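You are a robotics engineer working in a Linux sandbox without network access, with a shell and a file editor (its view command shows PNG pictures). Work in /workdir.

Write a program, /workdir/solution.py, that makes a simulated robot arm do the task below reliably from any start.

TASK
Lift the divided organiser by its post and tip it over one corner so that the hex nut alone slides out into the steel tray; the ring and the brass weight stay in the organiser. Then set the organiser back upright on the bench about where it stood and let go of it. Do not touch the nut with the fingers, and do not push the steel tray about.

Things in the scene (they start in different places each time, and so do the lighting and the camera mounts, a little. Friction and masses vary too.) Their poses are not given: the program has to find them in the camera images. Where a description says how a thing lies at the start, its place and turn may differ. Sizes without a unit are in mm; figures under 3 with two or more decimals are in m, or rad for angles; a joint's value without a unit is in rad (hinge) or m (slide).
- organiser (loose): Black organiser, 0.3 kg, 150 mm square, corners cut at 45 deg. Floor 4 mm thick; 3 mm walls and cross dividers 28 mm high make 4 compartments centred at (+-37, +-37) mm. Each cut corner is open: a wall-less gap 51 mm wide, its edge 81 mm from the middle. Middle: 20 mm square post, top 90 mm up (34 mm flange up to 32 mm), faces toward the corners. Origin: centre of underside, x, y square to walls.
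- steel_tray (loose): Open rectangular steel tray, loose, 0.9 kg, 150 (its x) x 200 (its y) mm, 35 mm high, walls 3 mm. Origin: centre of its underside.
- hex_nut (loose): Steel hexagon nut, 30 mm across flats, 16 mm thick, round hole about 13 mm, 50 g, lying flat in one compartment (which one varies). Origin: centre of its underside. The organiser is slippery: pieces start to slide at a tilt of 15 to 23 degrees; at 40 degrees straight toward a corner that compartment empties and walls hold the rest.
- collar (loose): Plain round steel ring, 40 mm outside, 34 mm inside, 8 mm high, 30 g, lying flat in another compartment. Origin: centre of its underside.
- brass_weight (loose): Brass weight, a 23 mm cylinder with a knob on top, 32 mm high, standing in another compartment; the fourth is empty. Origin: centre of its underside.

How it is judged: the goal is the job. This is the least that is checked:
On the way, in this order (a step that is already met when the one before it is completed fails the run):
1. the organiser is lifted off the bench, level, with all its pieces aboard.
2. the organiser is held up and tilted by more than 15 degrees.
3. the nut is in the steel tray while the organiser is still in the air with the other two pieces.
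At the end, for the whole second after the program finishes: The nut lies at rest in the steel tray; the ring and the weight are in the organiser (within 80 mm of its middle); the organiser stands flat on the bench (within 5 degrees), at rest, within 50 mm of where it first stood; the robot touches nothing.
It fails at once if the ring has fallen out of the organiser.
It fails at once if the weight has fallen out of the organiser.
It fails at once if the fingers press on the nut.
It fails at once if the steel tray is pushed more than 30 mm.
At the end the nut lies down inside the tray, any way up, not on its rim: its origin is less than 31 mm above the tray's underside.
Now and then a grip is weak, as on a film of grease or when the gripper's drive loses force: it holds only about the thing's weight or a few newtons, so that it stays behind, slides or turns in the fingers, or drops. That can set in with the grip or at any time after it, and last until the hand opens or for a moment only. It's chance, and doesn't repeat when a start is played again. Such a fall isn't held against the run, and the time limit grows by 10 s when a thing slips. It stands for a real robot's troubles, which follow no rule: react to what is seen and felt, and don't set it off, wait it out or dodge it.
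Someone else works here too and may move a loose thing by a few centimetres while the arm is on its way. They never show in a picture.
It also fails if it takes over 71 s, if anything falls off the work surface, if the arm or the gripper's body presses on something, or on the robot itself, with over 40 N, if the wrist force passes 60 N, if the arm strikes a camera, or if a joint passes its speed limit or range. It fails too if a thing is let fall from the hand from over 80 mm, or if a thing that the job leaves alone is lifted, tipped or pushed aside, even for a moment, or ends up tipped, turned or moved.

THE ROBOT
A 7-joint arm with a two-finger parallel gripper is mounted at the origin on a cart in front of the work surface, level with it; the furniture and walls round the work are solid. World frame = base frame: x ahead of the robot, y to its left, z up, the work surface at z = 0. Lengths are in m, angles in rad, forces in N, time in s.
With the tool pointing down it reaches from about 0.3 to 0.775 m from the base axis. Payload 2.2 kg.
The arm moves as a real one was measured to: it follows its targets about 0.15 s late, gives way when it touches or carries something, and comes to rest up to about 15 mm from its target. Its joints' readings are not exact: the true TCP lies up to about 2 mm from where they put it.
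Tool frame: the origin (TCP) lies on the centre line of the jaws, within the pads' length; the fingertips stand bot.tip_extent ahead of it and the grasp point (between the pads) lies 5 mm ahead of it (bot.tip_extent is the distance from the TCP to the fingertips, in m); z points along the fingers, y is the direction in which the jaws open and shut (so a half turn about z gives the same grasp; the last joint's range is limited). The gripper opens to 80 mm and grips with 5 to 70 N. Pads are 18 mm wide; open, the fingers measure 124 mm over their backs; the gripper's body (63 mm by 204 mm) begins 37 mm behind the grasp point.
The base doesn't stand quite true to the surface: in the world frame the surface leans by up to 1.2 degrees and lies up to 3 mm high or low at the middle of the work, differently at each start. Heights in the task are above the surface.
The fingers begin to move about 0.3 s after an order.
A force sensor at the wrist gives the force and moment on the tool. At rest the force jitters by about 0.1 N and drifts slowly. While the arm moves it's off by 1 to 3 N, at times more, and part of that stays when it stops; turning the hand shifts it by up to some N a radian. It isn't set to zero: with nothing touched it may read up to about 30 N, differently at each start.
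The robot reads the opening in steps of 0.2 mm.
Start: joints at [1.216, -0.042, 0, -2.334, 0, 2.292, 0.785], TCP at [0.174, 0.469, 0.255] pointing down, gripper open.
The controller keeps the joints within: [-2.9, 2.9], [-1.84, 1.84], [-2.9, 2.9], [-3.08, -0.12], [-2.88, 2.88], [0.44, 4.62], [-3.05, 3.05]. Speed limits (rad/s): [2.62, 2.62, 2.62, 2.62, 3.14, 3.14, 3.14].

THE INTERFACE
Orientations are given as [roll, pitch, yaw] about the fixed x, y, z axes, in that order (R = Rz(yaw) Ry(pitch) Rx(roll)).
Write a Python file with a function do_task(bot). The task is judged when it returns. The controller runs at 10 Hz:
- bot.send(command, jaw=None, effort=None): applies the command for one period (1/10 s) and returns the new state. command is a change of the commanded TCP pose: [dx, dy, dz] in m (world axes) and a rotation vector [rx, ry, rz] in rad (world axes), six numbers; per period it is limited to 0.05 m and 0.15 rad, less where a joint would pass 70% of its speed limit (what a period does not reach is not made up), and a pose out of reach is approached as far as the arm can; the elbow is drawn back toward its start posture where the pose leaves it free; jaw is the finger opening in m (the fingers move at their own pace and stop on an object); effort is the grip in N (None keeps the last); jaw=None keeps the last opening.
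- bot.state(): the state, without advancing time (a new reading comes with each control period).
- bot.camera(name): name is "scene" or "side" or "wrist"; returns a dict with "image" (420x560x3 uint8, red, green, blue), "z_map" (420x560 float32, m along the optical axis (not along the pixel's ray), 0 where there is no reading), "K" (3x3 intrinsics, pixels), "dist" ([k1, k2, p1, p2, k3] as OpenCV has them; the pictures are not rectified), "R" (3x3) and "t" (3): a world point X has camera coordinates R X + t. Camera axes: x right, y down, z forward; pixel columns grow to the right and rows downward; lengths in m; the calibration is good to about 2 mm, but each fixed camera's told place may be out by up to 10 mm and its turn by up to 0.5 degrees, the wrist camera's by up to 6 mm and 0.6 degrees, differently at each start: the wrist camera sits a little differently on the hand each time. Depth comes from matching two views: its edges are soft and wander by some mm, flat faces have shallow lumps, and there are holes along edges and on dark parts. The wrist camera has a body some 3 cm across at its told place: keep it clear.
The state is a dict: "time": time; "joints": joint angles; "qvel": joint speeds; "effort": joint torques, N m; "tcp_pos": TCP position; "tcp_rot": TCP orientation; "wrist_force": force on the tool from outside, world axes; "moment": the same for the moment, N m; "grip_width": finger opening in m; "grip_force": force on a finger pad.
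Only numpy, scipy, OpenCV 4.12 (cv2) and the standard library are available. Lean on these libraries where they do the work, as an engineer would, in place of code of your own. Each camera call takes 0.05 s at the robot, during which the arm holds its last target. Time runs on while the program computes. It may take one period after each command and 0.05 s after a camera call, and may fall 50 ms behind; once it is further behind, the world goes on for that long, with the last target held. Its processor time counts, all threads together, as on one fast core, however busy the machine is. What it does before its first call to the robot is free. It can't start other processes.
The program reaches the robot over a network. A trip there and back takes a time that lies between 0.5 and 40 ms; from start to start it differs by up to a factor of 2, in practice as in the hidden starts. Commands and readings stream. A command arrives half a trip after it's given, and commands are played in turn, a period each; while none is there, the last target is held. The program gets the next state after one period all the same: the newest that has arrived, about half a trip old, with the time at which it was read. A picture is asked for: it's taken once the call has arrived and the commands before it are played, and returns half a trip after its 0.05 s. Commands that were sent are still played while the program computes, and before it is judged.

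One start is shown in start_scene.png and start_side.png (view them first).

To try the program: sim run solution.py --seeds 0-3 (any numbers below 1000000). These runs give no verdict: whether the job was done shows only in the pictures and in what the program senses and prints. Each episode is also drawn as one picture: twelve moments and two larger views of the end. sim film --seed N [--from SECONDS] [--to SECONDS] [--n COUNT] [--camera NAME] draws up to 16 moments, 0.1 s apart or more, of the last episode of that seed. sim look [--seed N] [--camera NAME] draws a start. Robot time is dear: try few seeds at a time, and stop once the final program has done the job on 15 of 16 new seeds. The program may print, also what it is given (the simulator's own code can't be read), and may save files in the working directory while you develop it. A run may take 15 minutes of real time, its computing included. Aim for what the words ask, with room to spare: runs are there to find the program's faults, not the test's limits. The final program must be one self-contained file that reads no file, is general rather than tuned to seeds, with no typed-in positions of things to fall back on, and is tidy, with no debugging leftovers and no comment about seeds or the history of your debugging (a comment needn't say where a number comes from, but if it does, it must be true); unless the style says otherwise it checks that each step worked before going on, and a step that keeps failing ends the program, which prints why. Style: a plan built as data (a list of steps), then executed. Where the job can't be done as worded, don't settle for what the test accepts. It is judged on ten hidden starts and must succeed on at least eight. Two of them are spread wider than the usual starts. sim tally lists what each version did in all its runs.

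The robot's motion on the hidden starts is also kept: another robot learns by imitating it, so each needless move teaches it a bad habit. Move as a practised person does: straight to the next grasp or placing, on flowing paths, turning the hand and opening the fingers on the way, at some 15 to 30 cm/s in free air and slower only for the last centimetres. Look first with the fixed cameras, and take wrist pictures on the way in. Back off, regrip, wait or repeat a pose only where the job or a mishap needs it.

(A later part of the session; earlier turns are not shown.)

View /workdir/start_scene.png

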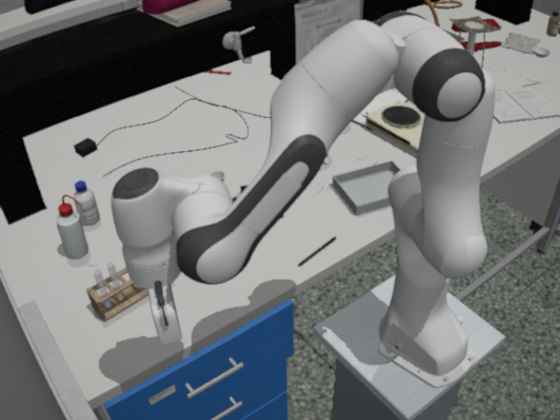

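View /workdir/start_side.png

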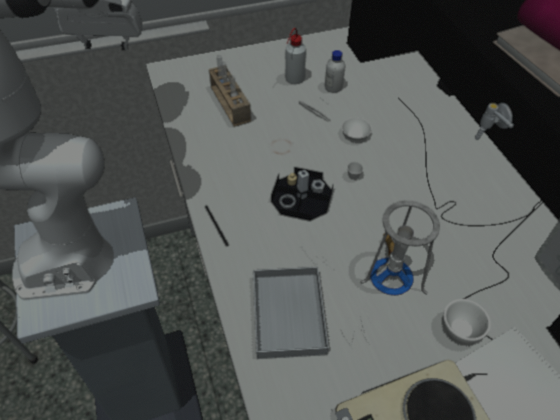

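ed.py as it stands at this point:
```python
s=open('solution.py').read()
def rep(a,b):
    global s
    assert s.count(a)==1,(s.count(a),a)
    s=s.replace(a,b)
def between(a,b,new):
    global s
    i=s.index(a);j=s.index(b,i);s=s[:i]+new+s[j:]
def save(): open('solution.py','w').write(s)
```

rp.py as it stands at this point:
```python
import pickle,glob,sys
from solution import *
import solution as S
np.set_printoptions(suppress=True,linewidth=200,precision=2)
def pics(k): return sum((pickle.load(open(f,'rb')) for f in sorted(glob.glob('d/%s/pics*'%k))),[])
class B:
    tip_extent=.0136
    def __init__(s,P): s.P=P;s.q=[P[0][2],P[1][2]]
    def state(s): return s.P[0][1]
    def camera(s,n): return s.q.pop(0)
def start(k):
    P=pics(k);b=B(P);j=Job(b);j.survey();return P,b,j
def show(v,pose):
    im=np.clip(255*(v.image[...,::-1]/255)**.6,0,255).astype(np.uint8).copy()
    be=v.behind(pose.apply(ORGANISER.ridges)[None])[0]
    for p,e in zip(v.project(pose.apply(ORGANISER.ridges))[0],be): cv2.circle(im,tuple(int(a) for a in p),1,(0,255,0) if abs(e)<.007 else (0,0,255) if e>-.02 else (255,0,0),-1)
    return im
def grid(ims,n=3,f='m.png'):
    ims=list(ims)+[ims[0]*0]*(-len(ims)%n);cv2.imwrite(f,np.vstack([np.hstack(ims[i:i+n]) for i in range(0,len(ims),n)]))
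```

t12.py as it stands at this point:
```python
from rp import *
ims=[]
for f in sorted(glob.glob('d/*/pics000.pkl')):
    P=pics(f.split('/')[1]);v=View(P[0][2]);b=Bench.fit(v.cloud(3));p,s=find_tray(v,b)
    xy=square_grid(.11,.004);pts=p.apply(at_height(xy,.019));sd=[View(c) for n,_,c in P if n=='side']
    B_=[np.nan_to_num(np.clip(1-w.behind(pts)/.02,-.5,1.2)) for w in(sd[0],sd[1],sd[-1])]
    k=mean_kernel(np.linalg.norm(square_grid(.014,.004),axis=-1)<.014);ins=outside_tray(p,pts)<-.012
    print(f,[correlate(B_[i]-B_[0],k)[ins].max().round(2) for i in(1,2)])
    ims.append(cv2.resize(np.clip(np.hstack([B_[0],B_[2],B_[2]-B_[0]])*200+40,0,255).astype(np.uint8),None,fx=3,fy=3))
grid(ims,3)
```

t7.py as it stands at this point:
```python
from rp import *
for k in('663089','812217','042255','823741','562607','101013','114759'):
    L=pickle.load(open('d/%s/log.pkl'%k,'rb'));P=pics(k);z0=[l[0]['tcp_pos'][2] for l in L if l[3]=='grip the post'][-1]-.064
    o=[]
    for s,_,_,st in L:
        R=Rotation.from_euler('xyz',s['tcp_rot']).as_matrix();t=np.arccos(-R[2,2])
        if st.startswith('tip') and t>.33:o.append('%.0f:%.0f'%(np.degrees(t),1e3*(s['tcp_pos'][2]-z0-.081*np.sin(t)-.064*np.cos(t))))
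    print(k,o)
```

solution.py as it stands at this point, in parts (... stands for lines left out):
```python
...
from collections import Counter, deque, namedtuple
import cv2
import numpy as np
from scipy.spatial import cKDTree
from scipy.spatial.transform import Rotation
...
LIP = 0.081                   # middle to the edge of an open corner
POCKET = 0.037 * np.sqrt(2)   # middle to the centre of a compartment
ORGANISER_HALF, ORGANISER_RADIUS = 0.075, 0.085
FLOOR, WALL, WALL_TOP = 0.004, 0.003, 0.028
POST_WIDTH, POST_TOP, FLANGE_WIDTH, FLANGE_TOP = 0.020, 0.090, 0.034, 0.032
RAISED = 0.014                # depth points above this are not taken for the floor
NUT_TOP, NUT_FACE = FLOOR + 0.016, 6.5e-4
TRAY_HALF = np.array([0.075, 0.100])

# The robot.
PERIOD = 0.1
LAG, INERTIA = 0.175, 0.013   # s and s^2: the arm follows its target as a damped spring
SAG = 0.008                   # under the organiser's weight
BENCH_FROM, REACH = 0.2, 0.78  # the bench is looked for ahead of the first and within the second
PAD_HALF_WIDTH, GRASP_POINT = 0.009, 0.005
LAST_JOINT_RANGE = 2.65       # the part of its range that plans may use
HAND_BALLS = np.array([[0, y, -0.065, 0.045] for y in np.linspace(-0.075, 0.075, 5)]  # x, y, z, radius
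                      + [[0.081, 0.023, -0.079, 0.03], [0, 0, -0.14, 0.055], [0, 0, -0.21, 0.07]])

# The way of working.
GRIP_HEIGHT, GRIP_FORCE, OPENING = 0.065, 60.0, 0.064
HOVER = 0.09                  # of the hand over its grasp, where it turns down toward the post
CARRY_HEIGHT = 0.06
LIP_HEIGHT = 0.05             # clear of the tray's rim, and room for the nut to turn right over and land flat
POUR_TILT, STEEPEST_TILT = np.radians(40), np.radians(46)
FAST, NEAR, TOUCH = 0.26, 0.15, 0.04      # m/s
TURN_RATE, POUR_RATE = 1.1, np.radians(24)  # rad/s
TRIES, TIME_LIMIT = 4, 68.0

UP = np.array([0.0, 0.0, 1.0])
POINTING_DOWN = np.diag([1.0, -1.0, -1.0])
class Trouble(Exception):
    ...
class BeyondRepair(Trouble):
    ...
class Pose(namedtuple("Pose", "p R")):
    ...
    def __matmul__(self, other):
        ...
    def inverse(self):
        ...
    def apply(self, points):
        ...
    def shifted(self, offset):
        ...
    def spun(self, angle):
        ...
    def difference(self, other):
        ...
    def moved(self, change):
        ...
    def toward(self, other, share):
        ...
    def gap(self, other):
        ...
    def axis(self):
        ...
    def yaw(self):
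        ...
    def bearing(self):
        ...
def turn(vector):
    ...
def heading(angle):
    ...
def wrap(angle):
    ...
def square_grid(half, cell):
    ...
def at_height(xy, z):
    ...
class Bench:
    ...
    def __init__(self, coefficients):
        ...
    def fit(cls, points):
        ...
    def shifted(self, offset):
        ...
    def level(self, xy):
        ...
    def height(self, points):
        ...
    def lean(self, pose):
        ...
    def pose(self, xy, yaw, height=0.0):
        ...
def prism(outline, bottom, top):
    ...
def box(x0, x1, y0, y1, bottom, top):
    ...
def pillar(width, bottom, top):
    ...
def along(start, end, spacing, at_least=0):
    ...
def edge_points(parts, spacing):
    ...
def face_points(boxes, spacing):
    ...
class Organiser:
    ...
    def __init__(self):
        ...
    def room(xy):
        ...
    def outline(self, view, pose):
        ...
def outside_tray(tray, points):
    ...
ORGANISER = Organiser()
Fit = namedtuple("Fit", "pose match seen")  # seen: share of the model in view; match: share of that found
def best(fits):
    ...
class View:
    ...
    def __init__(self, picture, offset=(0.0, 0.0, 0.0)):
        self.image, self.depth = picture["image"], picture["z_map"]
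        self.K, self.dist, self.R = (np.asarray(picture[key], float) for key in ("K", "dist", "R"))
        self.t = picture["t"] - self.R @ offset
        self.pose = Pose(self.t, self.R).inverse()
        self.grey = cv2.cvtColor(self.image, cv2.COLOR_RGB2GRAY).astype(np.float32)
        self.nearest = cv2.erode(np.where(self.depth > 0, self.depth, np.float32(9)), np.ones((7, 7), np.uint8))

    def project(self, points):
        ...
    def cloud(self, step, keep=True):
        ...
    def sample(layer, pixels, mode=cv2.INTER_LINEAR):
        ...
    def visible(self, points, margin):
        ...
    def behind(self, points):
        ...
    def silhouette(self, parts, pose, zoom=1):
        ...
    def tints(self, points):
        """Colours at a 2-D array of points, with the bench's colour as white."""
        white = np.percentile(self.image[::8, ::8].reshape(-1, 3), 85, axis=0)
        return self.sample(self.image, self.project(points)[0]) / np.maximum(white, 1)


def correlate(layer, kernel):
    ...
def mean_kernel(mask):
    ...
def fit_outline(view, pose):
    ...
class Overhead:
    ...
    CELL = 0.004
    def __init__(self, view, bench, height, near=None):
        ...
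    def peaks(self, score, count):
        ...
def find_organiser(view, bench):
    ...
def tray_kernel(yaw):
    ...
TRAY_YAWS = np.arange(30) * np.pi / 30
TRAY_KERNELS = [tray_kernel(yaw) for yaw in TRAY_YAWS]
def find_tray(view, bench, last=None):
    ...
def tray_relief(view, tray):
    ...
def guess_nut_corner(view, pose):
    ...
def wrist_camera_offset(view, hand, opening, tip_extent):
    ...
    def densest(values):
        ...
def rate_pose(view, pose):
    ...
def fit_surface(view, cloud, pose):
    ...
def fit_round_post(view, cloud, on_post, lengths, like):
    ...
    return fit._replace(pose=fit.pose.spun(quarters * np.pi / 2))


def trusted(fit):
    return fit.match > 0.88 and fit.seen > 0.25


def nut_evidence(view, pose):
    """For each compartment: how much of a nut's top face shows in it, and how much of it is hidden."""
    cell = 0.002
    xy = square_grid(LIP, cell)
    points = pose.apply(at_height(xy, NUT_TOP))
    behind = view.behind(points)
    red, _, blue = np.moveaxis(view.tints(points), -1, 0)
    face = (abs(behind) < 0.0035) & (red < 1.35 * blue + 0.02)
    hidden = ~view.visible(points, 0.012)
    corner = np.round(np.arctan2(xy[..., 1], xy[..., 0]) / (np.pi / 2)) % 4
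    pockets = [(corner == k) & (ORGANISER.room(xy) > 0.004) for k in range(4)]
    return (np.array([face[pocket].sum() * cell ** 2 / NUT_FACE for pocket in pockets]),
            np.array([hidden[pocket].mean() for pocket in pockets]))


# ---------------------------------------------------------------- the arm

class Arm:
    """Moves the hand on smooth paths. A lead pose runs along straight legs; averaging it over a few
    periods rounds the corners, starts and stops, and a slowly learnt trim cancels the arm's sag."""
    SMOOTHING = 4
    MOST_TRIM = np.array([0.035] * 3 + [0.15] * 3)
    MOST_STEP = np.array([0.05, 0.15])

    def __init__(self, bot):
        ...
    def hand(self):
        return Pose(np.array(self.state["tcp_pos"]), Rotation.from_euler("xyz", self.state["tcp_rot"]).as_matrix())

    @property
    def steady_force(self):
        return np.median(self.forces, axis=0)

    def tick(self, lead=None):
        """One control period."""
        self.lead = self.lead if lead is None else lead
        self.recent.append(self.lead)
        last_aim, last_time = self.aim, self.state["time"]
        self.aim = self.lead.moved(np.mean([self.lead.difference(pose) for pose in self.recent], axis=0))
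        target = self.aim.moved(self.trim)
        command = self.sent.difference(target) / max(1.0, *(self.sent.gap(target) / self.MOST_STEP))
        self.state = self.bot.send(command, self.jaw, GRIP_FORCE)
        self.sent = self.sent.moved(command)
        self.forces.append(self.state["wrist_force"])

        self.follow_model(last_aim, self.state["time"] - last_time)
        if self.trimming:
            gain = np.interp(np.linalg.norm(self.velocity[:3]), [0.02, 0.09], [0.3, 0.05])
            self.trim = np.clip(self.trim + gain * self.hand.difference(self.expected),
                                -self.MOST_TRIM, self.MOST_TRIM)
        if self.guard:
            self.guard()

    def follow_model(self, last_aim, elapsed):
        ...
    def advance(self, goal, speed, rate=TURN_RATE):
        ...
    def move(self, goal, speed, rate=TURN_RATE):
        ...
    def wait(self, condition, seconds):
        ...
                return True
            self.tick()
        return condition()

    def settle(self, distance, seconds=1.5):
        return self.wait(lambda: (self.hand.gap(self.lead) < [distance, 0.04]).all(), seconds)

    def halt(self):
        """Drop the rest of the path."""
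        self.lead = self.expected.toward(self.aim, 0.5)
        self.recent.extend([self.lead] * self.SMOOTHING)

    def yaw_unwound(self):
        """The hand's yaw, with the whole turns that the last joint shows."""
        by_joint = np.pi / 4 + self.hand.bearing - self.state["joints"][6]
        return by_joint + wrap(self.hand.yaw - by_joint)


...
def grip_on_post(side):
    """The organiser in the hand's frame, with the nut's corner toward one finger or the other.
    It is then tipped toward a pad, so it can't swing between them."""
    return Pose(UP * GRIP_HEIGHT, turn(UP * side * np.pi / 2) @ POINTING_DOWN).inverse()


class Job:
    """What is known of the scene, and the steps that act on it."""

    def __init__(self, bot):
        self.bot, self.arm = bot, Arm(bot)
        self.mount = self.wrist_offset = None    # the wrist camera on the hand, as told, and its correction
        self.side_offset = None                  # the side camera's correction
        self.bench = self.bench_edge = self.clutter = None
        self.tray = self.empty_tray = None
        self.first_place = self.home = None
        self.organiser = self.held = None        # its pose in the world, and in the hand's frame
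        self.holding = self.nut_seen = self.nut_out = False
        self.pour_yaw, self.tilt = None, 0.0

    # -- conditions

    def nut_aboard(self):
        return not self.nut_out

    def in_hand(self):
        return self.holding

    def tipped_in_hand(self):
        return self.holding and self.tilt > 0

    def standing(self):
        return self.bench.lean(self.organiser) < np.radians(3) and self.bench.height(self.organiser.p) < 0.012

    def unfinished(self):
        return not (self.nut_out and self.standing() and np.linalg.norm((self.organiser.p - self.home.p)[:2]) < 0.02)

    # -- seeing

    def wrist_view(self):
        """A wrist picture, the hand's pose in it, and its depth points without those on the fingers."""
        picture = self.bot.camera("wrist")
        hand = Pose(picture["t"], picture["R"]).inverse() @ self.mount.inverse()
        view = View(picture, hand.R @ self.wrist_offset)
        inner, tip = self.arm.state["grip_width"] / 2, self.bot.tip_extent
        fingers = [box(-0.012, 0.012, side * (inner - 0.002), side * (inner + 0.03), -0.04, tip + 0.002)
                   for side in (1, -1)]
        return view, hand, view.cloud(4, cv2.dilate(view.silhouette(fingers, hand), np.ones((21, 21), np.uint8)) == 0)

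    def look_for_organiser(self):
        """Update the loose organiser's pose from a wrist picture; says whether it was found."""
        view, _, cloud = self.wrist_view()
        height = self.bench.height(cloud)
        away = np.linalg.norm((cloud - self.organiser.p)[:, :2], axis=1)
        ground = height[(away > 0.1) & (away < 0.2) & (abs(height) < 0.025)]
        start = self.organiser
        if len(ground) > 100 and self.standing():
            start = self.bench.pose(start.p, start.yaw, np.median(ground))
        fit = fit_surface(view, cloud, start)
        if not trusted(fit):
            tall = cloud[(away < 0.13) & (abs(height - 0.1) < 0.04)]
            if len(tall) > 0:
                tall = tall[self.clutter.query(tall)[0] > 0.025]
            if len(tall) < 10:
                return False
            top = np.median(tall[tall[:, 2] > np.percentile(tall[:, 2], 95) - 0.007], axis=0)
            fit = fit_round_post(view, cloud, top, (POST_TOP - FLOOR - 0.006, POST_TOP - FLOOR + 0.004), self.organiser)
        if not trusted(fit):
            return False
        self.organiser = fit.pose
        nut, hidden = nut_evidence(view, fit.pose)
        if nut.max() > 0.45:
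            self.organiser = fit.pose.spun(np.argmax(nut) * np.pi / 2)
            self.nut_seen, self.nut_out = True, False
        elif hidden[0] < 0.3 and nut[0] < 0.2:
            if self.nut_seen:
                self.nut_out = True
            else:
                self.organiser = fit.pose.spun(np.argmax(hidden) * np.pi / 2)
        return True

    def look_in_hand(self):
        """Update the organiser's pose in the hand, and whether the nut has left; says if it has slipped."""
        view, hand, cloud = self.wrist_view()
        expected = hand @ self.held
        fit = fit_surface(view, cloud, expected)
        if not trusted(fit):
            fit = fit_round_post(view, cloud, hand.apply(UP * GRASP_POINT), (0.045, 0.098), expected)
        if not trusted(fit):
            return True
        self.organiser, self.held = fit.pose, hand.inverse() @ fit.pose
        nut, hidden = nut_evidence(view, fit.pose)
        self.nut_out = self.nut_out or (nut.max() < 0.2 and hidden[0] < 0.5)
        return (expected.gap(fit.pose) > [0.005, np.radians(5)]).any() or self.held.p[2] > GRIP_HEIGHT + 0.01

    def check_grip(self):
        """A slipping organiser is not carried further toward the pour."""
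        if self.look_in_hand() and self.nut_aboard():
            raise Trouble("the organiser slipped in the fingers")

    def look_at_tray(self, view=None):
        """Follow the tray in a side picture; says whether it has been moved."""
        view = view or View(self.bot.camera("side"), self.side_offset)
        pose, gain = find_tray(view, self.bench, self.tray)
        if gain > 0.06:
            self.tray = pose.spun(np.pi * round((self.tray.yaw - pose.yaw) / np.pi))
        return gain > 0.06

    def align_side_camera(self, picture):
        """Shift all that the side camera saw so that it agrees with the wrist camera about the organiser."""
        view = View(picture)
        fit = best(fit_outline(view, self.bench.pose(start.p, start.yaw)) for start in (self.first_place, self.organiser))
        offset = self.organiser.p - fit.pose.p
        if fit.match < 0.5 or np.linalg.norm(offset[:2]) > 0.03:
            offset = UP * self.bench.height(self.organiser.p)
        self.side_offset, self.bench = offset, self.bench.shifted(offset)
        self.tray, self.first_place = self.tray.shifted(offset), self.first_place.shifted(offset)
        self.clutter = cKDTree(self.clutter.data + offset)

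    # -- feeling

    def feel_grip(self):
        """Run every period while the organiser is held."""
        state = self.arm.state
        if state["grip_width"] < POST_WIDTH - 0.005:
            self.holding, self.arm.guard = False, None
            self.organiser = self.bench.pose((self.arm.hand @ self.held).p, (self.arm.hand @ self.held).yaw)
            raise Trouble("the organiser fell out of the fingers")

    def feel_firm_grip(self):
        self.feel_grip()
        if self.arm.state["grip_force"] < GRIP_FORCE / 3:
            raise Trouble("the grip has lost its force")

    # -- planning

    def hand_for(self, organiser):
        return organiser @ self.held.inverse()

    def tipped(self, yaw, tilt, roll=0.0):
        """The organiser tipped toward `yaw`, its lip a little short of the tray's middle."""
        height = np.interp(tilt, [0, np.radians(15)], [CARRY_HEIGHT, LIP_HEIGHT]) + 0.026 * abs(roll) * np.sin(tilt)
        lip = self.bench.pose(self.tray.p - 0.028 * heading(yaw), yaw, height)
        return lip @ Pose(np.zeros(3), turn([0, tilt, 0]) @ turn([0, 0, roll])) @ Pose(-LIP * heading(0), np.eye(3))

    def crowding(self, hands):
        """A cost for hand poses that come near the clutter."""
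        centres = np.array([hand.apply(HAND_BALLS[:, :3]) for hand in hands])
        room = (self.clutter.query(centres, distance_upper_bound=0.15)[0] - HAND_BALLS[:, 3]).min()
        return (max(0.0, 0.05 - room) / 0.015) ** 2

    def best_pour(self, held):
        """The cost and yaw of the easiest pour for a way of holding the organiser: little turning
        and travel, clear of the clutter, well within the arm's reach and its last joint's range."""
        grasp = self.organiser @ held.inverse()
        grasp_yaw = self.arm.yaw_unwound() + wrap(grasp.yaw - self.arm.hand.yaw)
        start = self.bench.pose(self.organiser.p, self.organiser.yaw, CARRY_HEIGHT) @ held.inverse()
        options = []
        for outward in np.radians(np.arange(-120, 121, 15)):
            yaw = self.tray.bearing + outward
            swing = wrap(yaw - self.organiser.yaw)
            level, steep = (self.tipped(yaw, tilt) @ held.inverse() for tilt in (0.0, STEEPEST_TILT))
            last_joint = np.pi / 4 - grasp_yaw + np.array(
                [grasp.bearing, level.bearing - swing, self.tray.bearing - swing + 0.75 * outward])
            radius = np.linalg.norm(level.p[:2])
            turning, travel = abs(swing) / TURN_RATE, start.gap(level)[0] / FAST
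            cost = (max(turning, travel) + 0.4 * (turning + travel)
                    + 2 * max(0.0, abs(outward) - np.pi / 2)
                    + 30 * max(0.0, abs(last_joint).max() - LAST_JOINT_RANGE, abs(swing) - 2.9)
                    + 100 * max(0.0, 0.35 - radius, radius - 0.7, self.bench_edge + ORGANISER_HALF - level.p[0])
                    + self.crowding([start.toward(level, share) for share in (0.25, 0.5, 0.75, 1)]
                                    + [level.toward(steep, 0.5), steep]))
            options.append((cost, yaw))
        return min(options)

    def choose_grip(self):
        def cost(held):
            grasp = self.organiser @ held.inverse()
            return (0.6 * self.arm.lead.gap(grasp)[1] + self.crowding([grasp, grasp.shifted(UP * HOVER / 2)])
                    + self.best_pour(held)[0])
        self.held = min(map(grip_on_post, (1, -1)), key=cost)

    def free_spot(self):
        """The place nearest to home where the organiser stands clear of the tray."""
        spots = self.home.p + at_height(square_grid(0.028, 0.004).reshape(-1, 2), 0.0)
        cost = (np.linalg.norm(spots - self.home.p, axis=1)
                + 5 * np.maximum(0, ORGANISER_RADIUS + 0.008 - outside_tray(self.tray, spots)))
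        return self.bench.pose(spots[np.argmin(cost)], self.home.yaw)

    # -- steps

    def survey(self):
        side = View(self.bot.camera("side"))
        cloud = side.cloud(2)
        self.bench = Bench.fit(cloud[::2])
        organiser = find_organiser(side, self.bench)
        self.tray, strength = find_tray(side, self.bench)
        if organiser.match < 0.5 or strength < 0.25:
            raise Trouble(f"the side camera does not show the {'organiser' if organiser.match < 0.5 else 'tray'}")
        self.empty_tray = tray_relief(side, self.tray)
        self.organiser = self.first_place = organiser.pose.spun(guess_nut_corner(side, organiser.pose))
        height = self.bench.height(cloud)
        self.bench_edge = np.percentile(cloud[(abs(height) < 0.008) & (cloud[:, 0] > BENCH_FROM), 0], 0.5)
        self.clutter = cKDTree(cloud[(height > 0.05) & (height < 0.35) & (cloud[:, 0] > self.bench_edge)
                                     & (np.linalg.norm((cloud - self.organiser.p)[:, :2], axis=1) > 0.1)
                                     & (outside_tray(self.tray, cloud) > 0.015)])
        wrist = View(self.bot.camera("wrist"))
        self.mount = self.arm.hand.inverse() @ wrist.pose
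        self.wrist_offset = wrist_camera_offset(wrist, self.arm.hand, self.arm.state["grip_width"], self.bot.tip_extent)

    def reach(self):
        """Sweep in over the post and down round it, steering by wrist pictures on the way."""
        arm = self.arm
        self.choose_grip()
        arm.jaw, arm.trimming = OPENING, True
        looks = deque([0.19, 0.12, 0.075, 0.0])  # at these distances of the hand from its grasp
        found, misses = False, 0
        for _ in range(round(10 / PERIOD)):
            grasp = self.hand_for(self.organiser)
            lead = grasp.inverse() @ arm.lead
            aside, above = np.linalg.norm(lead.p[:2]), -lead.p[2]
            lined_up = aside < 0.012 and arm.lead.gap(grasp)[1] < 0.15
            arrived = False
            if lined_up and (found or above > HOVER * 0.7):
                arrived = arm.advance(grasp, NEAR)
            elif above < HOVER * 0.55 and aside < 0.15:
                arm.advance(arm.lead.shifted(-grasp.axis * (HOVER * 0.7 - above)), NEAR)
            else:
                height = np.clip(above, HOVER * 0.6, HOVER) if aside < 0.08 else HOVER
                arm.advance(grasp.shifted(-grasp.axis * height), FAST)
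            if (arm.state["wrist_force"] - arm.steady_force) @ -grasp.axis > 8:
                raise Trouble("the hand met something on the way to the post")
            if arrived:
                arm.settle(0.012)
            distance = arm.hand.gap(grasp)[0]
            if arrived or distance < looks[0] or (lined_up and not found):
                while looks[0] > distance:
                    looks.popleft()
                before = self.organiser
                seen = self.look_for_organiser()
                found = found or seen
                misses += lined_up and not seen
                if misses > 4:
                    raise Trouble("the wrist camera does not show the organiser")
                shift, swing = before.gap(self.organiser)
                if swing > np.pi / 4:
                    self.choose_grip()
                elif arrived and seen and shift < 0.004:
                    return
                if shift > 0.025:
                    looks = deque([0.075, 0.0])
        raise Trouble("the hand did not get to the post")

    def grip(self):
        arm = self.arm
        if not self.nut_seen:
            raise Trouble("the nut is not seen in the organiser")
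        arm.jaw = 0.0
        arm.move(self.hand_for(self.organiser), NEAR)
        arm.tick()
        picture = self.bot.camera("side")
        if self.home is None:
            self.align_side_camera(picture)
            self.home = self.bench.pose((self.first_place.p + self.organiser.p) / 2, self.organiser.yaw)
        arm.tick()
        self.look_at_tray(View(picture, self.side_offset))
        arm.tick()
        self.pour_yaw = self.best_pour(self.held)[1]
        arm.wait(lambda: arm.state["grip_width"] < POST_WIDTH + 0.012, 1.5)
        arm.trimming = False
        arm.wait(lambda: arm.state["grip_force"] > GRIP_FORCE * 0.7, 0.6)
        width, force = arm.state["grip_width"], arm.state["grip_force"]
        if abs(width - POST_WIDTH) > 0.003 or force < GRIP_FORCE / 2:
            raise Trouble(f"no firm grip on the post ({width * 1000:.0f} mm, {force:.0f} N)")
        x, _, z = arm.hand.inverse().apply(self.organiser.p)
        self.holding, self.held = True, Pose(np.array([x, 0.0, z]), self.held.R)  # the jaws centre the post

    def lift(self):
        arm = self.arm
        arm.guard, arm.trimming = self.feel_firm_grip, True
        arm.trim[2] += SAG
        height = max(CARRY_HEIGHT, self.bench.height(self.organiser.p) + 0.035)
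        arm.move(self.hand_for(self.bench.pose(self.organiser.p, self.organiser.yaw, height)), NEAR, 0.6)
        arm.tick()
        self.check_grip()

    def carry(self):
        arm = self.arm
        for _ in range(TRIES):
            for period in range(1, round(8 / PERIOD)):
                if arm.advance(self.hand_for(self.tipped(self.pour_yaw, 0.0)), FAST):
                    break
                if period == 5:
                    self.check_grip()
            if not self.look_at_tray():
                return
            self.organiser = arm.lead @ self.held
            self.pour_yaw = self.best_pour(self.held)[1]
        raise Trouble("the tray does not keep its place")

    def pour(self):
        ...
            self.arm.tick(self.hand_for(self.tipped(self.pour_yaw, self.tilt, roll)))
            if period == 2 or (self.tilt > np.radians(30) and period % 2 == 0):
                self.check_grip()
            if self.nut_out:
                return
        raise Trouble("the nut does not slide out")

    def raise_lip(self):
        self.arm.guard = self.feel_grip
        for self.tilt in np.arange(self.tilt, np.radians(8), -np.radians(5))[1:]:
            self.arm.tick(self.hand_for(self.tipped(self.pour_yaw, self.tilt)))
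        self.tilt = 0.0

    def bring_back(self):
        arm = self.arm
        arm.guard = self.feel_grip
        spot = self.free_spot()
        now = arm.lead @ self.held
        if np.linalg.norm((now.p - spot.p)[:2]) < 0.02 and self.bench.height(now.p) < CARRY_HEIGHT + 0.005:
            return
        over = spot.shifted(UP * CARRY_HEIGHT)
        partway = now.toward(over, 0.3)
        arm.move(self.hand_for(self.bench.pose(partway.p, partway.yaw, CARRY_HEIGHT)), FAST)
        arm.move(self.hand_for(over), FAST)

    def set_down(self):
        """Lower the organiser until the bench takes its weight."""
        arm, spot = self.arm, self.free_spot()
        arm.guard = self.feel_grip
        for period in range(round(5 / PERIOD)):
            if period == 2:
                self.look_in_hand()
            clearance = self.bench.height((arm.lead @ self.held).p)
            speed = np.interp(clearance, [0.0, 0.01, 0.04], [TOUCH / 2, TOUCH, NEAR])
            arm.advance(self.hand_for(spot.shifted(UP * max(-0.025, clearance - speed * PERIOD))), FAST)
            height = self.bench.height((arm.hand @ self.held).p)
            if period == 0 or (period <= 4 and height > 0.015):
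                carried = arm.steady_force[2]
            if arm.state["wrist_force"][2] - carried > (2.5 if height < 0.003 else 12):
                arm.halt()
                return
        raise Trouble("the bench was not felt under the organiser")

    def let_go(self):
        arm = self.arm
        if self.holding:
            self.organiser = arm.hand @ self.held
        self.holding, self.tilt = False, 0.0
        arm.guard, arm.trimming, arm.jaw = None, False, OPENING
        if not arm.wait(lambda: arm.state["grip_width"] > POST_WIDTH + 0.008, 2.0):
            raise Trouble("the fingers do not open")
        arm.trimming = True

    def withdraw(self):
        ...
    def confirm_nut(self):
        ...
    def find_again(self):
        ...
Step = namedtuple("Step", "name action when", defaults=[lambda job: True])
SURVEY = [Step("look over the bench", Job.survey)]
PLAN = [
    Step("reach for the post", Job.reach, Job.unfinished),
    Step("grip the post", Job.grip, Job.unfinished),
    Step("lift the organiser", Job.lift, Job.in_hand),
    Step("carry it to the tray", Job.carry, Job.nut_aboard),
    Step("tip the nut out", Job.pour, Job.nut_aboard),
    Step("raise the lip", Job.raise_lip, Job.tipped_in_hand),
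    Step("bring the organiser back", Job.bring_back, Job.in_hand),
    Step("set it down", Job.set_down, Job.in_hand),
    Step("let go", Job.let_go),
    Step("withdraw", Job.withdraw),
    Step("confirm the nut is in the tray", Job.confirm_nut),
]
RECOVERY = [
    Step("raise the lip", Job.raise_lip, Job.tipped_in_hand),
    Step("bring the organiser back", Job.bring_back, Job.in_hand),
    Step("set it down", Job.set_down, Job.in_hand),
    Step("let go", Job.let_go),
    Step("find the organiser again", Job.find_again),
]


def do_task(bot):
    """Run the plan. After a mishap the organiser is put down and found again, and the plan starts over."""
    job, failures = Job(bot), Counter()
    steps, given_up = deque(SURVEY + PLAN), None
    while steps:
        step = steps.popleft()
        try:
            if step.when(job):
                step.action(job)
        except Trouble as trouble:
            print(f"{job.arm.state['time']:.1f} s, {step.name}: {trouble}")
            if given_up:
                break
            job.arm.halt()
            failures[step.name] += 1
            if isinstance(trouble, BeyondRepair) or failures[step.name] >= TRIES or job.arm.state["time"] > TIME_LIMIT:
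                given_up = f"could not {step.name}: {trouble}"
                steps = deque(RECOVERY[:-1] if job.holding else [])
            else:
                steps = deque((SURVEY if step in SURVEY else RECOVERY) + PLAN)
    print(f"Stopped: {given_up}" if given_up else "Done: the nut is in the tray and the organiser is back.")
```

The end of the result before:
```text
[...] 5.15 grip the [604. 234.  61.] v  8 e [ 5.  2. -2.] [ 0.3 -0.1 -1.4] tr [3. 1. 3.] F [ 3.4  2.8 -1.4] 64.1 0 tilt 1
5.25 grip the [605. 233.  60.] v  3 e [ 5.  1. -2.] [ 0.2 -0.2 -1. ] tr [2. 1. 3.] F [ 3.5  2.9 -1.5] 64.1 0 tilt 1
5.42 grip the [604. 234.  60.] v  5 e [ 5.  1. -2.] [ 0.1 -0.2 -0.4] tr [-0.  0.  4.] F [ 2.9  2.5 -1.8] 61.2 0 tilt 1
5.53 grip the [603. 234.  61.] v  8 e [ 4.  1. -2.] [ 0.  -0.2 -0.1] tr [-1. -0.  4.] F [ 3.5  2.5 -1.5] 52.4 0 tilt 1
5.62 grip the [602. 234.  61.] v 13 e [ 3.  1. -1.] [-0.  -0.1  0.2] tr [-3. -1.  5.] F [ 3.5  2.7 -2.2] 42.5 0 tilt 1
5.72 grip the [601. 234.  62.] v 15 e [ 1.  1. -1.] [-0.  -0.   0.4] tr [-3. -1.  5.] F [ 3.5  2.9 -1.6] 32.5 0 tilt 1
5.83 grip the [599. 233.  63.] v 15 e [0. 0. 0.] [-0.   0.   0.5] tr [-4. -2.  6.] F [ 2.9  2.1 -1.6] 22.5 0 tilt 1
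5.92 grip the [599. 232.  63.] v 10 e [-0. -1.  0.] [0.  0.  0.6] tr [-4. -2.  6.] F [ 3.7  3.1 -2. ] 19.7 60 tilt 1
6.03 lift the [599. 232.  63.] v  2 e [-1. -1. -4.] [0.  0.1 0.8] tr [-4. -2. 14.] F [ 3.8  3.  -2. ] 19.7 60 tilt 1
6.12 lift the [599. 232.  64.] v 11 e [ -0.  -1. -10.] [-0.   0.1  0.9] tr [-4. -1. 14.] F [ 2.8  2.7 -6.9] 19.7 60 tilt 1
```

```bash
cd /workdir; python3 - <<'E'
from ed import *
between('def nut_evidence','# ---------------------------------------------------------------- the arm','''def nut_evidence(view, pose):
    """For each compartment: how much of a nut, flat or on edge, shows in it, and how much of it is hidden."""
    cell = 0.002
    xy = square_grid(LIP, cell)
    inside = ORGANISER.room(xy) > 0.004
    steel = np.zeros(xy.shape[:2], bool)
    for height in NUT_TOP + np.array([0, 0.007, 0.014]):
        points = pose.apply(at_height(xy, height))
        red, _, blue = np.moveaxis(view.tints(points), -1, 0)
        steel |= inside & (abs(view.behind(points)) < 0.004) & (red < 1.35 * blue + 0.02)
    steel = cv2.morphologyEx(steel.astype(np.uint8), cv2.MORPH_CLOSE, np.ones((2, 2), np.uint8))
    steel = cv2.morphologyEx(steel, cv2.MORPH_OPEN, np.ones((3, 3), np.uint8))
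    hidden = ~view.visible(pose.apply(at_height(xy, NUT_TOP)), 0.02)
    corner = np.round(np.arctan2(xy[..., 1], xy[..., 0]) / (np.pi / 2)) % 4
    pockets = [inside & (corner == k) for k in range(4)]
    return (np.array([steel[pocket].sum() * cell ** 2 / NUT_FACE for pocket in pockets]),
            np.array([hidden[pocket].mean() for pocket in pockets]))


''')
rep('''        self.grey = cv2.cvtColor''','''        self.white = np.maximum(np.percentile(self.image[::8, ::8].reshape(-1, 3), 85, axis=0), 1)
        self.grey = cv2.cvtColor''')
rep('''        white = np.percentile(self.image[::8, ::8].reshape(-1, 3), 85, axis=0)
        return self.sample(self.image, self.project(points)[0]) / np.maximum(white, 1)''','''        return self.sample(self.image, self.project(points)[0]) / self.white''')
between('    def halt(self):','    def yaw_unwound','''    def halt(self, at=None):
        """Drop the rest of the path and stop at a pose, by default the one last aimed at."""
        self.lead = self.aim if at is None else at
        self.recent.extend([self.lead] * self.SMOOTHING)

''')
rep('''    def tick(self, lead=None):''','''    @property
    def jolt(self):
        return self.state["wrist_force"] - self.steady_force

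    def tick(self, lead=None):''')
rep('''            if (arm.state["wrist_force"] - arm.steady_force) @ -grasp.axis > 8:
''','''            if arm.jolt @ -grasp.axis > 8:
                arm.halt(arm.hand)
''')
rep('''                arm.halt()
                return
''','''                arm.halt(arm.expected.toward(arm.aim, 0.5))
                return
''')
rep('CARRY_HEIGHT = 0.06\n','CARRY_HEIGHT = 0.056\n')
rep('self.first_place = self.home = None','self.first_place = self.home = self.spot = None   # spot: where it is to be set down next')
rep('self.holding = self.nut_seen','self.holding = self.slipping = self.nut_seen')
between('        self.organiser, self.held = fit.pose, hand.inverse()','    def look_at_tray','''        self.organiser, self.held = fit.pose, hand.inverse() @ fit.pose
        if self.held.p[2] > POST_TOP + self.bot.tip_extent + 0.004:
            self.lose_hold()
        nut, hidden = nut_evidence(view, fit.pose)
        self.nut_out = self.nut_out or (nut[0] < NO_NUT and hidden[0] < 0.5)
        return (expected.gap(fit.pose) > [0.005, np.radians(5)]).any() or self.held.p[2] > GRIP_HEIGHT + 0.01

    def check_grip(self):
        """Look at the organiser in the hand. Once it slips it is only carried to where it can be put down."""
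        if self.look_in_hand() and not self.slipping:
            raise Trouble("the organiser slipped in the fingers")

''')
rep('nut.max() > 0.45:','nut.max() > NUT:');rep('hidden[0] < 0.3 and nut[0] < 0.2:','hidden[0] < 0.3 and nut[0] < NO_NUT:')
rep('TRAY_HALF = np','NUT, NO_NUT = 0.4, 0.2         # shares of that face\'s area that show a nut to be there, or gone\nTRAY_HALF = np')
between('    def feel_grip(self):','    # -- planning','''    def lose_hold(self):
        self.holding, self.arm.guard = False, None
        last = self.arm.hand @ self.held
        self.organiser = self.bench.pose(last.p, last.yaw)
        raise Trouble("the organiser fell out of the fingers")

    def feel_grip(self):
        """Run every period while the organiser is held."""
        if self.arm.state["grip_width"] < POST_WIDTH - 0.005:
            self.lose_hold()
        if self.arm.state["grip_force"] < GRIP_FORCE / 3 and not self.slipping:
            raise Trouble("the grip has lost its force")

''')
between('    def free_spot(self):','    # -- steps','''    def home_spot(self):
        """The place nearest to home where the organiser stands clear of the tray."""
        spots = self.home.p + at_height(square_grid(0.028, 0.004).reshape(-1, 2), 0.0)
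        cost = (np.linalg.norm(spots - self.home.p, axis=1)
                + 5 * np.maximum(0, ORGANISER_RADIUS + 0.008 - outside_tray(self.tray, spots)))
        return self.bench.pose(spots[np.argmin(cost)], self.home.yaw)

    def nearest_spot(self):
        """The first clear place on the bench on the way home."""
        now, home = self.arm.lead @ self.held, self.home_spot()
        for share in np.linspace(0, 1, 21):
            spot = self.bench.pose(now.toward(home, share).p, now.yaw)
            room = min(outside_tray(self.tray, spot.p), self.clutter.query(spot.p + UP * WALL_TOP)[0],
                       spot.p[0] - self.bench_edge)
            if room > ORGANISER_RADIUS + 0.015 and self.crowding([self.hand_for(spot)]) < 3:
                return spot
        return home

    # -- carrying

    def convey(self, goal, looks=()):
        """Carry the organiser to a pose. It is looked at in the periods `looks`, after a jolt, and
        all along once it slips; if it has come to hang low it is raised first."""
        arm, looked = self.arm, True
        for period in range(round(10 / PERIOD)):
            looked = period in looks or (not looked and (self.slipping or np.linalg.norm(arm.jolt) > 5))
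            if looked:
                self.check_grip()
            now = arm.lead @ self.held
            too_low = LIP_HEIGHT - self.bench.height(now.p) + LIP * np.sin(self.bench.lean(now))
            if self.slipping and too_low > 0.008:
                arm.advance(arm.lead.shifted(UP * too_low), NEAR)
            elif arm.advance(self.hand_for(goal), FAST):
                return
        raise Trouble("the organiser did not get there")

''')
rep('(height > 0.05) & (height < 0.35)','(height > 0.02) & (height < 0.35)')
rep('arm.guard, arm.trimming = self.feel_firm_grip, True','arm.guard, arm.trimming = self.feel_grip, True')
rep('self.holding, self.held = True, Pose(np.array([x, 0.0, z]), self.held.R)  # the jaws centre the post','self.held = Pose(np.array([x, 0.0, z]), self.held.R)  # the jaws centre the post\n        self.holding, self.slipping = True, False')
between('''        arm = self.arm
        for _ in range(TRIES):''','            if not self.look_at_tray():','''        for _ in range(TRIES):
            self.convey(self.tipped(self.pour_yaw, 0.0), looks=[5])
''')
rep('self.organiser = arm.lead @ self.held\n            self.pour_yaw','self.organiser = self.arm.lead @ self.held\n            self.pour_yaw')
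between('    def raise_lip(self):','        for period in range(round(5 / PERIOD))','''    def raise_lip(self):
        while self.tilt > np.radians(13):
            self.tilt -= np.radians(5)
            self.arm.tick(self.hand_for(self.tipped(self.pour_yaw, self.tilt)))
        self.tilt = 0.0

    def carry_to(self, spot):
        """Bring the organiser over a place on the bench, levelling it on the first part of the way."""
        self.spot, now = spot, self.arm.lead @ self.held
        if np.linalg.norm((now.p - spot.p)[:2]) > 0.02:
            partway = now.toward(spot, 0.3)
            self.convey(self.bench.pose(partway.p, partway.yaw, CARRY_HEIGHT), looks=[1])
            self.convey(spot.shifted(UP * CARRY_HEIGHT))

    def bring_back(self):
        self.carry_to(self.home_spot())

    def take_stock(self):
        self.slipping = True
        self.check_grip()

    def carry_aside(self):
        self.carry_to(self.nearest_spot())

    def set_down(self):
        """Lower the organiser until the bench takes its weight."""
        arm, spot = self.arm, self.spot
        carried = arm.steady_force[2]
''')
rep('''            if period == 2:
                self.look_in_hand()
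''','''            if period == 2 or (self.slipping and period % 2 == 0):
                self.slipping |= bool(self.look_in_hand())
''')
rep('if period == 0 or (period <= 4 and height > 0.015):','if period <= 4 and height > 0.015:')
between('''        if self.holding:
            self.organiser = arm.hand''','''        if not arm.wait(lambda: arm.state["grip_width"] > POST''','''        lead = arm.lead
        if self.holding:
            self.organiser = arm.hand @ self.held
        elif arm.state["grip_width"] < POST_WIDTH / 2:
            lead = lead.shifted(-0.015 * lead.axis)  # shut fingers may be resting on the post
        self.holding, self.tilt = False, 0.0
        arm.guard, arm.trimming, arm.jaw = None, False, OPENING
        arm.tick(lead)
''')
rep('''RECOVERY = [
    Step("raise the lip", Job.raise_lip, Job.tipped_in_hand),
    Step("bring the organiser back", Job.bring_back, Job.in_hand),
''','''RECOVERY = [
    Step("see how the organiser hangs", Job.take_stock, Job.in_hand),
    Step("raise the lip", Job.raise_lip, Job.tipped_in_hand),
    Step("carry it to clear bench", Job.carry_aside, Job.in_hand),
''')
save()
E
cat > t14.py <<'E'
from rp import *
for f in sorted(glob.glob('d/*/pics000.pkl')):
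    k=f.split('/')[1];P,b,j=start(k);L=pickle.load(open('d/%s/log.pkl'%k,'rb'));o=[]
    for n,s,c in P[2:]:
        if n!='wrist':continue
        j.arm.state=s;b.q=[c];v,h,cl=j.wrist_view()
        if s['grip_force']>20:
            fit=best(fit_surface(v,cl,h@grip_on_post(sg)) for sg in(1,))
        else:
            b.q=[c];j.organiser=j.bench.pose(h.p,h.yaw)
            if not j.look_for_organiser():continue
            fit=rate_pose(v,j.organiser)
        if trusted(fit):
            e,hd=nut_evidence(v,fit.pose);e=np.sort(e);o.append('%.2f/%.2f'%(e[-1],e[-2]))
    print(k,' '.join(o))
E
python3 t14.py
```

```text
015245 0.94/0.60 0.97/0.69 1.03/0.60 0.99/0.56 1.05/0.59 1.01/0.59 0.46/0.00 0.41/0.00 0.00/0.00 0.00/0.00 0.35/0.00 0.69/0.00 0.81/0.00 0.79/0.00
042255 0.91/0.61 0.94/0.56 0.95/0.11 1.08/0.00 1.01/0.00 0.97/0.00 1.02/0.00 0.00/0.00 0.00/0.00 0.38/0.00 0.38/0.00
045128 0.96/0.62 0.93/0.61 0.92/0.60 0.95/0.57 0.98/0.54 1.00/0.42 1.00/0.50 1.02/0.00 0.87/0.64 0.38/0.00 0.00/0.00 0.33/0.00 0.50/0.00 0.51/0.00
076981 0.90/0.71 0.96/0.62 0.94/0.61 0.87/0.55 0.93/0.60 0.97/0.67 0.92/0.60 0.87/0.68 0.91/0.63 1.01/0.66 1.04/0.65 1.08/0.59 1.11/0.50 1.13/0.55 0.73/0.56 0.46/0.00 0.47/0.00 0.47/0.00 0.44/0.00 0.43/0.00
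101013 0.97/0.66 1.03/0.68 1.00/0.64 1.04/0.56 1.06/0.57 0.70/0.59 0.64/0.62 0.68/0.60 0.68/0.60 0.68/0.62 0.65/0.65 0.58/0.57 0.70/0.67 0.65/0.63
114759 0.90/0.54 0.94/0.47 0.95/0.58 1.00/0.57 0.99/0.54 0.98/0.58 0.19/0.00 0.00/0.00 0.00/0.00 0.00/0.00 0.00/0.00 0.00/0.00 0.00/0.00 0.00/0.00
229651 0.62/0.51 0.58/0.00 0.89/0.00 1.03/0.00 0.96/0.00 0.98/0.00 1.00/0.00 0.61/0.00 0.00/0.00 0.00/0.00 0.23/0.00 0.30/0.00
562607 0.91/0.44 0.97/0.51 0.95/0.52 1.08/0.32 1.03/0.00 1.03/0.00 0.98/0.00 1.11/0.00 1.05/0.00 1.09/0.00 1.14/0.00 1.04/0.00 0.00/0.00 0.00/0.00 0.00/0.00 0.00/0.00
625500 0.73/0.58 0.92/0.65 0.98/0.47 1.02/0.28 1.04/0.36 1.03/0.36 0.97/0.52 0.98/0.47 0.97/0.57 1.08/0.65 1.06/0.44 1.08/0.52 0.22/0.15 0.26/0.00 0.17/0.00 0.22/0.00 0.34/0.00
663089 0.95/0.46 0.99/0.00 0.96/0.00 1.07/0.00 1.04/0.00 1.03/0.00 0.98/0.00 0.00/0.00 0.00/0.00 0.26/0.00 0.40/0.00
719852 1.00/0.52 0.95/0.47 1.01/0.25 0.94/0.38 0.98/0.51 0.98/0.07 0.46/0.00 0.00/0.00 0.38/0.00 0.53/0.00 0.51/0.00 0.12/0.00 0.07/0.00 0.20/0.00 0.23/0.00 0.37/0.00 0.17/0.00
792304 0.87/0.58 0.91/0.66 0.98/0.65 1.03/0.61 1.02/0.51 1.02/0.52 1.02/0.54 0.99/0.59 1.06/0.54 1.03/0.00 1.02/0.51 0.97/0.52 0.97/0.59 0.49/0.49 0.50/0.00 0.46/0.00 0.41/0.00 0.42/0.00 0.41/0.00 0.00/0.00 0.41/0.00 0.40/0.00 0.44/0.00 0.41/0.00 0.38/0.00 0.00/0.00 0.40/0.00 0.38/0.00 0.42/0.00 0.41/0.00 0.42/0.00 0.00/0.00 0.41/0.00 0.35/0.00 0.42/0.00 0.39/0.00
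803969 0.66/0.44 0.86/0.52 0.99/0.53 1.00/0.52 0.97/0.50 0.96/0.50 0.98/0.50 0.15/0.00 0.14/0.00 0.15/0.00 0.20/0.00 0.20/0.00
805238 0.91/0.28 1.00/0.23 1.06/0.18 1.04/0.00 1.05/0.00 0.79/0.20 0.81/0.31 1.01/0.29 0.97/0.00 0.92/0.00 0.93/0.00 0.99/0.00 0.00/0.00 0.00/0.00 0.20/0.00 0.20/0.00
812217 0.90/0.00 0.94/0.00 0.98/0.00 1.00/0.00 1.04/0.00 1.02/0.00 0.85/0.00 0.71/0.00 0.71/0.00 1.00/0.00 1.02/0.00 1.02/0.00 0.00/0.00 0.00/0.00 0.00/0.00 0.00/0.00
823741 0.68/0.57 0.94/0.66 0.97/0.31 1.05/0.28 1.05/0.00 1.03/0.00 1.05/0.00 0.00/0.00 0.00/0.00 0.21/0.00 0.17/0.00
885913 0.94/0.67 0.95/0.00 0.98/0.00 1.00/0.00 1.01/0.00 0.97/0.00 0.36/0.00 0.00/0.00 0.00/0.00 0.36/0.00 0.35/0.00
```

```bash
cd /workdir; cat > t15.py <<'E'
from rp import *
for f in sorted(glob.glob('d/*/pics000.pkl')):
    k=f.split('/')[1];P,b,j=start(k);o=[]
    for n,s,c in P[3:12:2]:
        if n!='wrist':continue
        j.arm.state=s;b.q=[c];v,h,cl=j.wrist_view()
        fit=best([fit_surface(v,cl,h@grip_on_post(1)),fit_surface(v,cl,j.organiser)])
        if not trusted(fit):continue
        xy=square_grid(LIP,.002);corner=np.round(np.arctan2(xy[...,1],xy[...,0])/(np.pi/2))%4
        for q in range(4):
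            r=[]
            for hh in NUT_TOP+np.array([0,.007,.014]):
                pts=fit.pose.apply(at_height(xy,hh));t=v.tints(pts);m=(corner==q)&(ORGANISER.room(xy)>.004)&(abs(v.behind(pts))<.004);r+=list(t[m,0]/(t[m,2]+1e-3))
            if len(r)>60:o.append('%d:%.2f-%.2f-%.2f'%(len(r),*np.percentile(r,[10,50,90])))
    print(k,' '.join(o))
E
python3 t15.py
```

```text
015245 159:0.92-0.94-0.95 117:1.34-1.36-1.38 173:0.91-0.93-0.94 124:1.35-1.37-1.38 163:0.91-0.94-0.95 114:1.35-1.37-1.38
042255 153:0.89-0.96-0.97 115:1.36-1.37-1.38 183:0.88-0.94-0.95 167:0.88-0.94-0.96
045128 158:0.90-0.94-0.95 115:1.28-1.38-1.39 153:0.89-0.94-0.95 115:1.37-1.38-1.39 163:0.88-0.94-0.95 117:1.37-1.38-1.39 164:0.88-0.94-0.95 118:1.37-1.38-1.39
076981 141:0.85-0.94-0.95 128:1.30-1.33-1.37 152:0.85-0.93-0.94 108:1.32-1.34-1.36 152:0.85-0.94-0.95 107:1.31-1.34-1.37 154:0.85-0.94-0.95 114:1.26-1.30-1.36 147:0.86-0.95-0.96 116:1.20-1.25-1.36
101013 163:0.89-0.92-0.93 122:1.20-1.32-1.36 112:1.24-1.33-1.37 176:0.87-0.92-0.93 112:1.25-1.34-1.37 191:0.86-0.91-0.93
114759 142:0.90-0.94-0.96 124:1.23-1.30-1.37 158:0.89-0.96-0.96 141:1.12-1.26-1.37 163:0.88-0.96-0.96 151:0.90-1.26-1.37 73:0.90-1.24-1.33
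229651 118:1.32-1.34-1.35 175:0.91-0.93-0.94 164:0.91-0.93-0.94 111:0.90-0.92-0.93
562607 154:0.93-0.96-0.97 112:1.14-1.28-1.41 113:1.18-1.33-1.46 194:0.91-0.96-0.97 162:0.93-0.96-0.97 160:0.92-0.96-0.97 180:0.93-0.96-0.97
625500 152:0.89-0.95-0.96 125:1.16-1.25-1.39 176:0.89-0.95-0.96 154:0.88-1.39-1.41 169:0.89-0.95-0.96 145:1.34-1.39-1.41
663089 161:0.92-0.94-0.95 187:0.91-0.94-0.95 178:0.90-0.94-0.95
719852 160:0.93-0.97-0.99 111:1.19-1.25-1.38 168:0.92-0.96-0.98 145:1.13-1.39-1.41 163:0.92-0.96-0.98 154:1.01-1.39-1.41 90:0.93-0.96-0.97 75:0.95-1.40-1.41
792304 149:0.90-0.91-0.93 123:1.36-1.37-1.38 120:1.36-1.37-1.38 184:0.90-0.90-0.91 114:1.36-1.37-1.38 184:0.90-0.91-0.92
803969 147:0.88-0.92-0.94 112:1.13-1.21-1.34 161:0.89-0.92-0.93 152:0.94-1.34-1.35 165:0.89-0.92-0.93 161:0.91-1.33-1.35
805238 152:0.86-0.93-0.93 180:0.86-0.92-0.93 181:0.86-0.92-0.93 165:0.86-0.92-0.93 158:0.86-0.92-0.93 63:1.25-1.34-1.36
812217 148:0.93-0.98-0.98 119:1.21-1.43-1.45 171:0.92-0.97-0.98 118:1.38-1.43-1.45 118:1.41-1.43-1.44 180:0.92-0.97-0.98 157:0.92-0.97-0.98 122:1.42-1.43-1.44 96:1.40-1.43-1.45 140:0.91-0.97-0.98
823741 148:0.88-0.95-0.96 132:1.35-1.36-1.38 186:0.87-0.94-0.96 61:1.30-1.36-1.38 189:0.88-0.95-0.96
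885913 159:0.87-0.93-0.94 163:0.88-0.93-0.94 160:0.88-0.93-0.94
```

```bash
cd /workdir; python3 - <<'E'
from ed import *
rep('(red < 1.35 * blue + 0.02)','(red < 1.08 * blue)  # brass is redder')
rep('''    steel = cv2.morphologyEx(steel.astype(np.uint8), cv2.MORPH_CLOSE, np.ones((2, 2), np.uint8))
    steel = cv2.morphologyEx(steel, cv2.MORPH_OPEN''','''    steel = cv2.morphologyEx(steel.astype(np.uint8), cv2.MORPH_OPEN''')
save()
E
python3 t14.py
```

```text
015245 0.92/0.00 0.97/0.00 0.97/0.00 0.90/0.00 1.03/0.00 0.94/0.00 0.00/0.00 0.00/0.00 0.00/0.00 0.00/0.00 0.00/0.00 0.00/0.00 0.00/0.00 0.00/0.00
042255 0.81/0.00 0.92/0.00 0.93/0.00 1.03/0.00 1.00/0.00 0.94/0.00 0.95/0.00 0.00/0.00 0.00/0.00 0.00/0.00 0.00/0.00
045128 0.93/0.00 0.91/0.00 0.90/0.00 0.92/0.00 0.97/0.00 0.98/0.00 1.00/0.00 1.02/0.00 0.94/0.00 0.00/0.00 0.00/0.00 0.00/0.00 0.00/0.00 0.00/0.00
076981 0.89/0.00 0.92/0.00 0.88/0.00 0.87/0.00 0.90/0.00 0.93/0.00 0.90/0.00 0.85/0.00 0.91/0.00 0.95/0.00 1.00/0.00 1.00/0.00 1.08/0.00 1.09/0.00 0.71/0.00 0.00/0.00 0.00/0.00 0.00/0.00 0.00/0.00 0.00/0.00
101013 0.95/0.00 1.03/0.00 0.95/0.00 1.03/0.00 1.04/0.00 0.57/0.00 0.54/0.00 0.52/0.00 0.56/0.00 0.60/0.00 0.62/0.00 0.58/0.00 0.59/0.00 0.57/0.00
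114759 0.85/0.00 0.90/0.00 0.92/0.00 0.96/0.00 0.98/0.00 0.97/0.00 0.00/0.00 0.00/0.00 0.00/0.00 0.00/0.00 0.00/0.00 0.00/0.00 0.00/0.00 0.00/0.00
229651 0.60/0.00 0.00/0.00 0.89/0.00 1.01/0.00 0.94/0.00 0.97/0.00 0.95/0.00 0.63/0.00 0.00/0.00 0.00/0.00 0.00/0.00 0.00/0.00
562607 0.90/0.00 0.95/0.00 0.95/0.00 1.05/0.00 0.97/0.00 0.98/0.00 0.97/0.00 1.05/0.00 1.01/0.00 1.08/0.00 1.08/0.00 1.03/0.00 0.00/0.00 0.00/0.00 0.00/0.00 0.00/0.00
625500 0.63/0.00 0.92/0.00 0.98/0.00 1.02/0.00 1.02/0.00 1.01/0.00 0.97/0.00 0.95/0.00 0.96/0.00 1.05/0.00 1.04/0.00 1.05/0.00 0.20/0.00 0.00/0.00 0.00/0.00 0.00/0.00 0.00/0.00
663089 0.94/0.00 0.97/0.00 0.95/0.00 1.06/0.00 0.94/0.00 1.00/0.00 0.94/0.00 0.00/0.00 0.00/0.00 0.00/0.00 0.00/0.00
719852 1.00/0.00 0.88/0.00 1.00/0.00 0.94/0.00 0.98/0.00 0.97/0.00 0.51/0.00 0.00/0.00 0.00/0.00 0.00/0.00 0.00/0.00 0.00/0.00 0.00/0.00 0.00/0.00 0.00/0.00 0.00/0.00 0.00/0.00
792304 0.86/0.00 0.88/0.00 0.98/0.00 1.03/0.00 0.99/0.00 1.01/0.00 0.95/0.00 0.98/0.00 1.02/0.00 0.99/0.00 1.05/0.00 1.00/0.00 1.00/0.00 0.48/0.00 0.00/0.00 0.00/0.00 0.00/0.00 0.00/0.00 0.00/0.00 0.00/0.00 0.00/0.00 0.00/0.00 0.00/0.00 0.00/0.00 0.00/0.00 0.00/0.00 0.00/0.00 0.00/0.00 0.00/0.00 0.00/0.00 0.00/0.00 0.00/0.00 0.00/0.00 0.00/0.00 0.00/0.00 0.00/0.00
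803969 0.38/0.00 0.86/0.00 0.97/0.00 0.98/0.00 0.97/0.00 0.95/0.00 0.98/0.00 0.00/0.00 0.00/0.00 0.00/0.00 0.00/0.00 0.00/0.00
805238 0.86/0.00 0.96/0.00 1.02/0.00 0.95/0.00 1.02/0.00 0.79/0.00 0.78/0.00 0.94/0.00 0.92/0.00 0.86/0.00 0.91/0.00 0.99/0.00 0.00/0.00 0.00/0.00 0.00/0.00 0.00/0.00
812217 0.90/0.00 0.90/0.00 0.94/0.00 0.97/0.00 1.02/0.00 1.00/0.00 0.79/0.00 0.71/0.00 0.70/0.00 0.95/0.00 0.98/0.00 0.97/0.00 0.00/0.00 0.00/0.00 0.00/0.00 0.00/0.00
823741 0.68/0.00 0.93/0.00 0.91/0.00 1.00/0.00 1.03/0.00 0.98/0.00 1.00/0.00 0.00/0.00 0.00/0.00 0.00/0.00 0.00/0.00
885913 0.90/0.00 0.93/0.00 0.97/0.00 0.98/0.00 0.97/0.00 0.95/0.00 0.42/0.00 0.00/0.00 0.00/0.00 0.00/0.00 0.00/0.00
```

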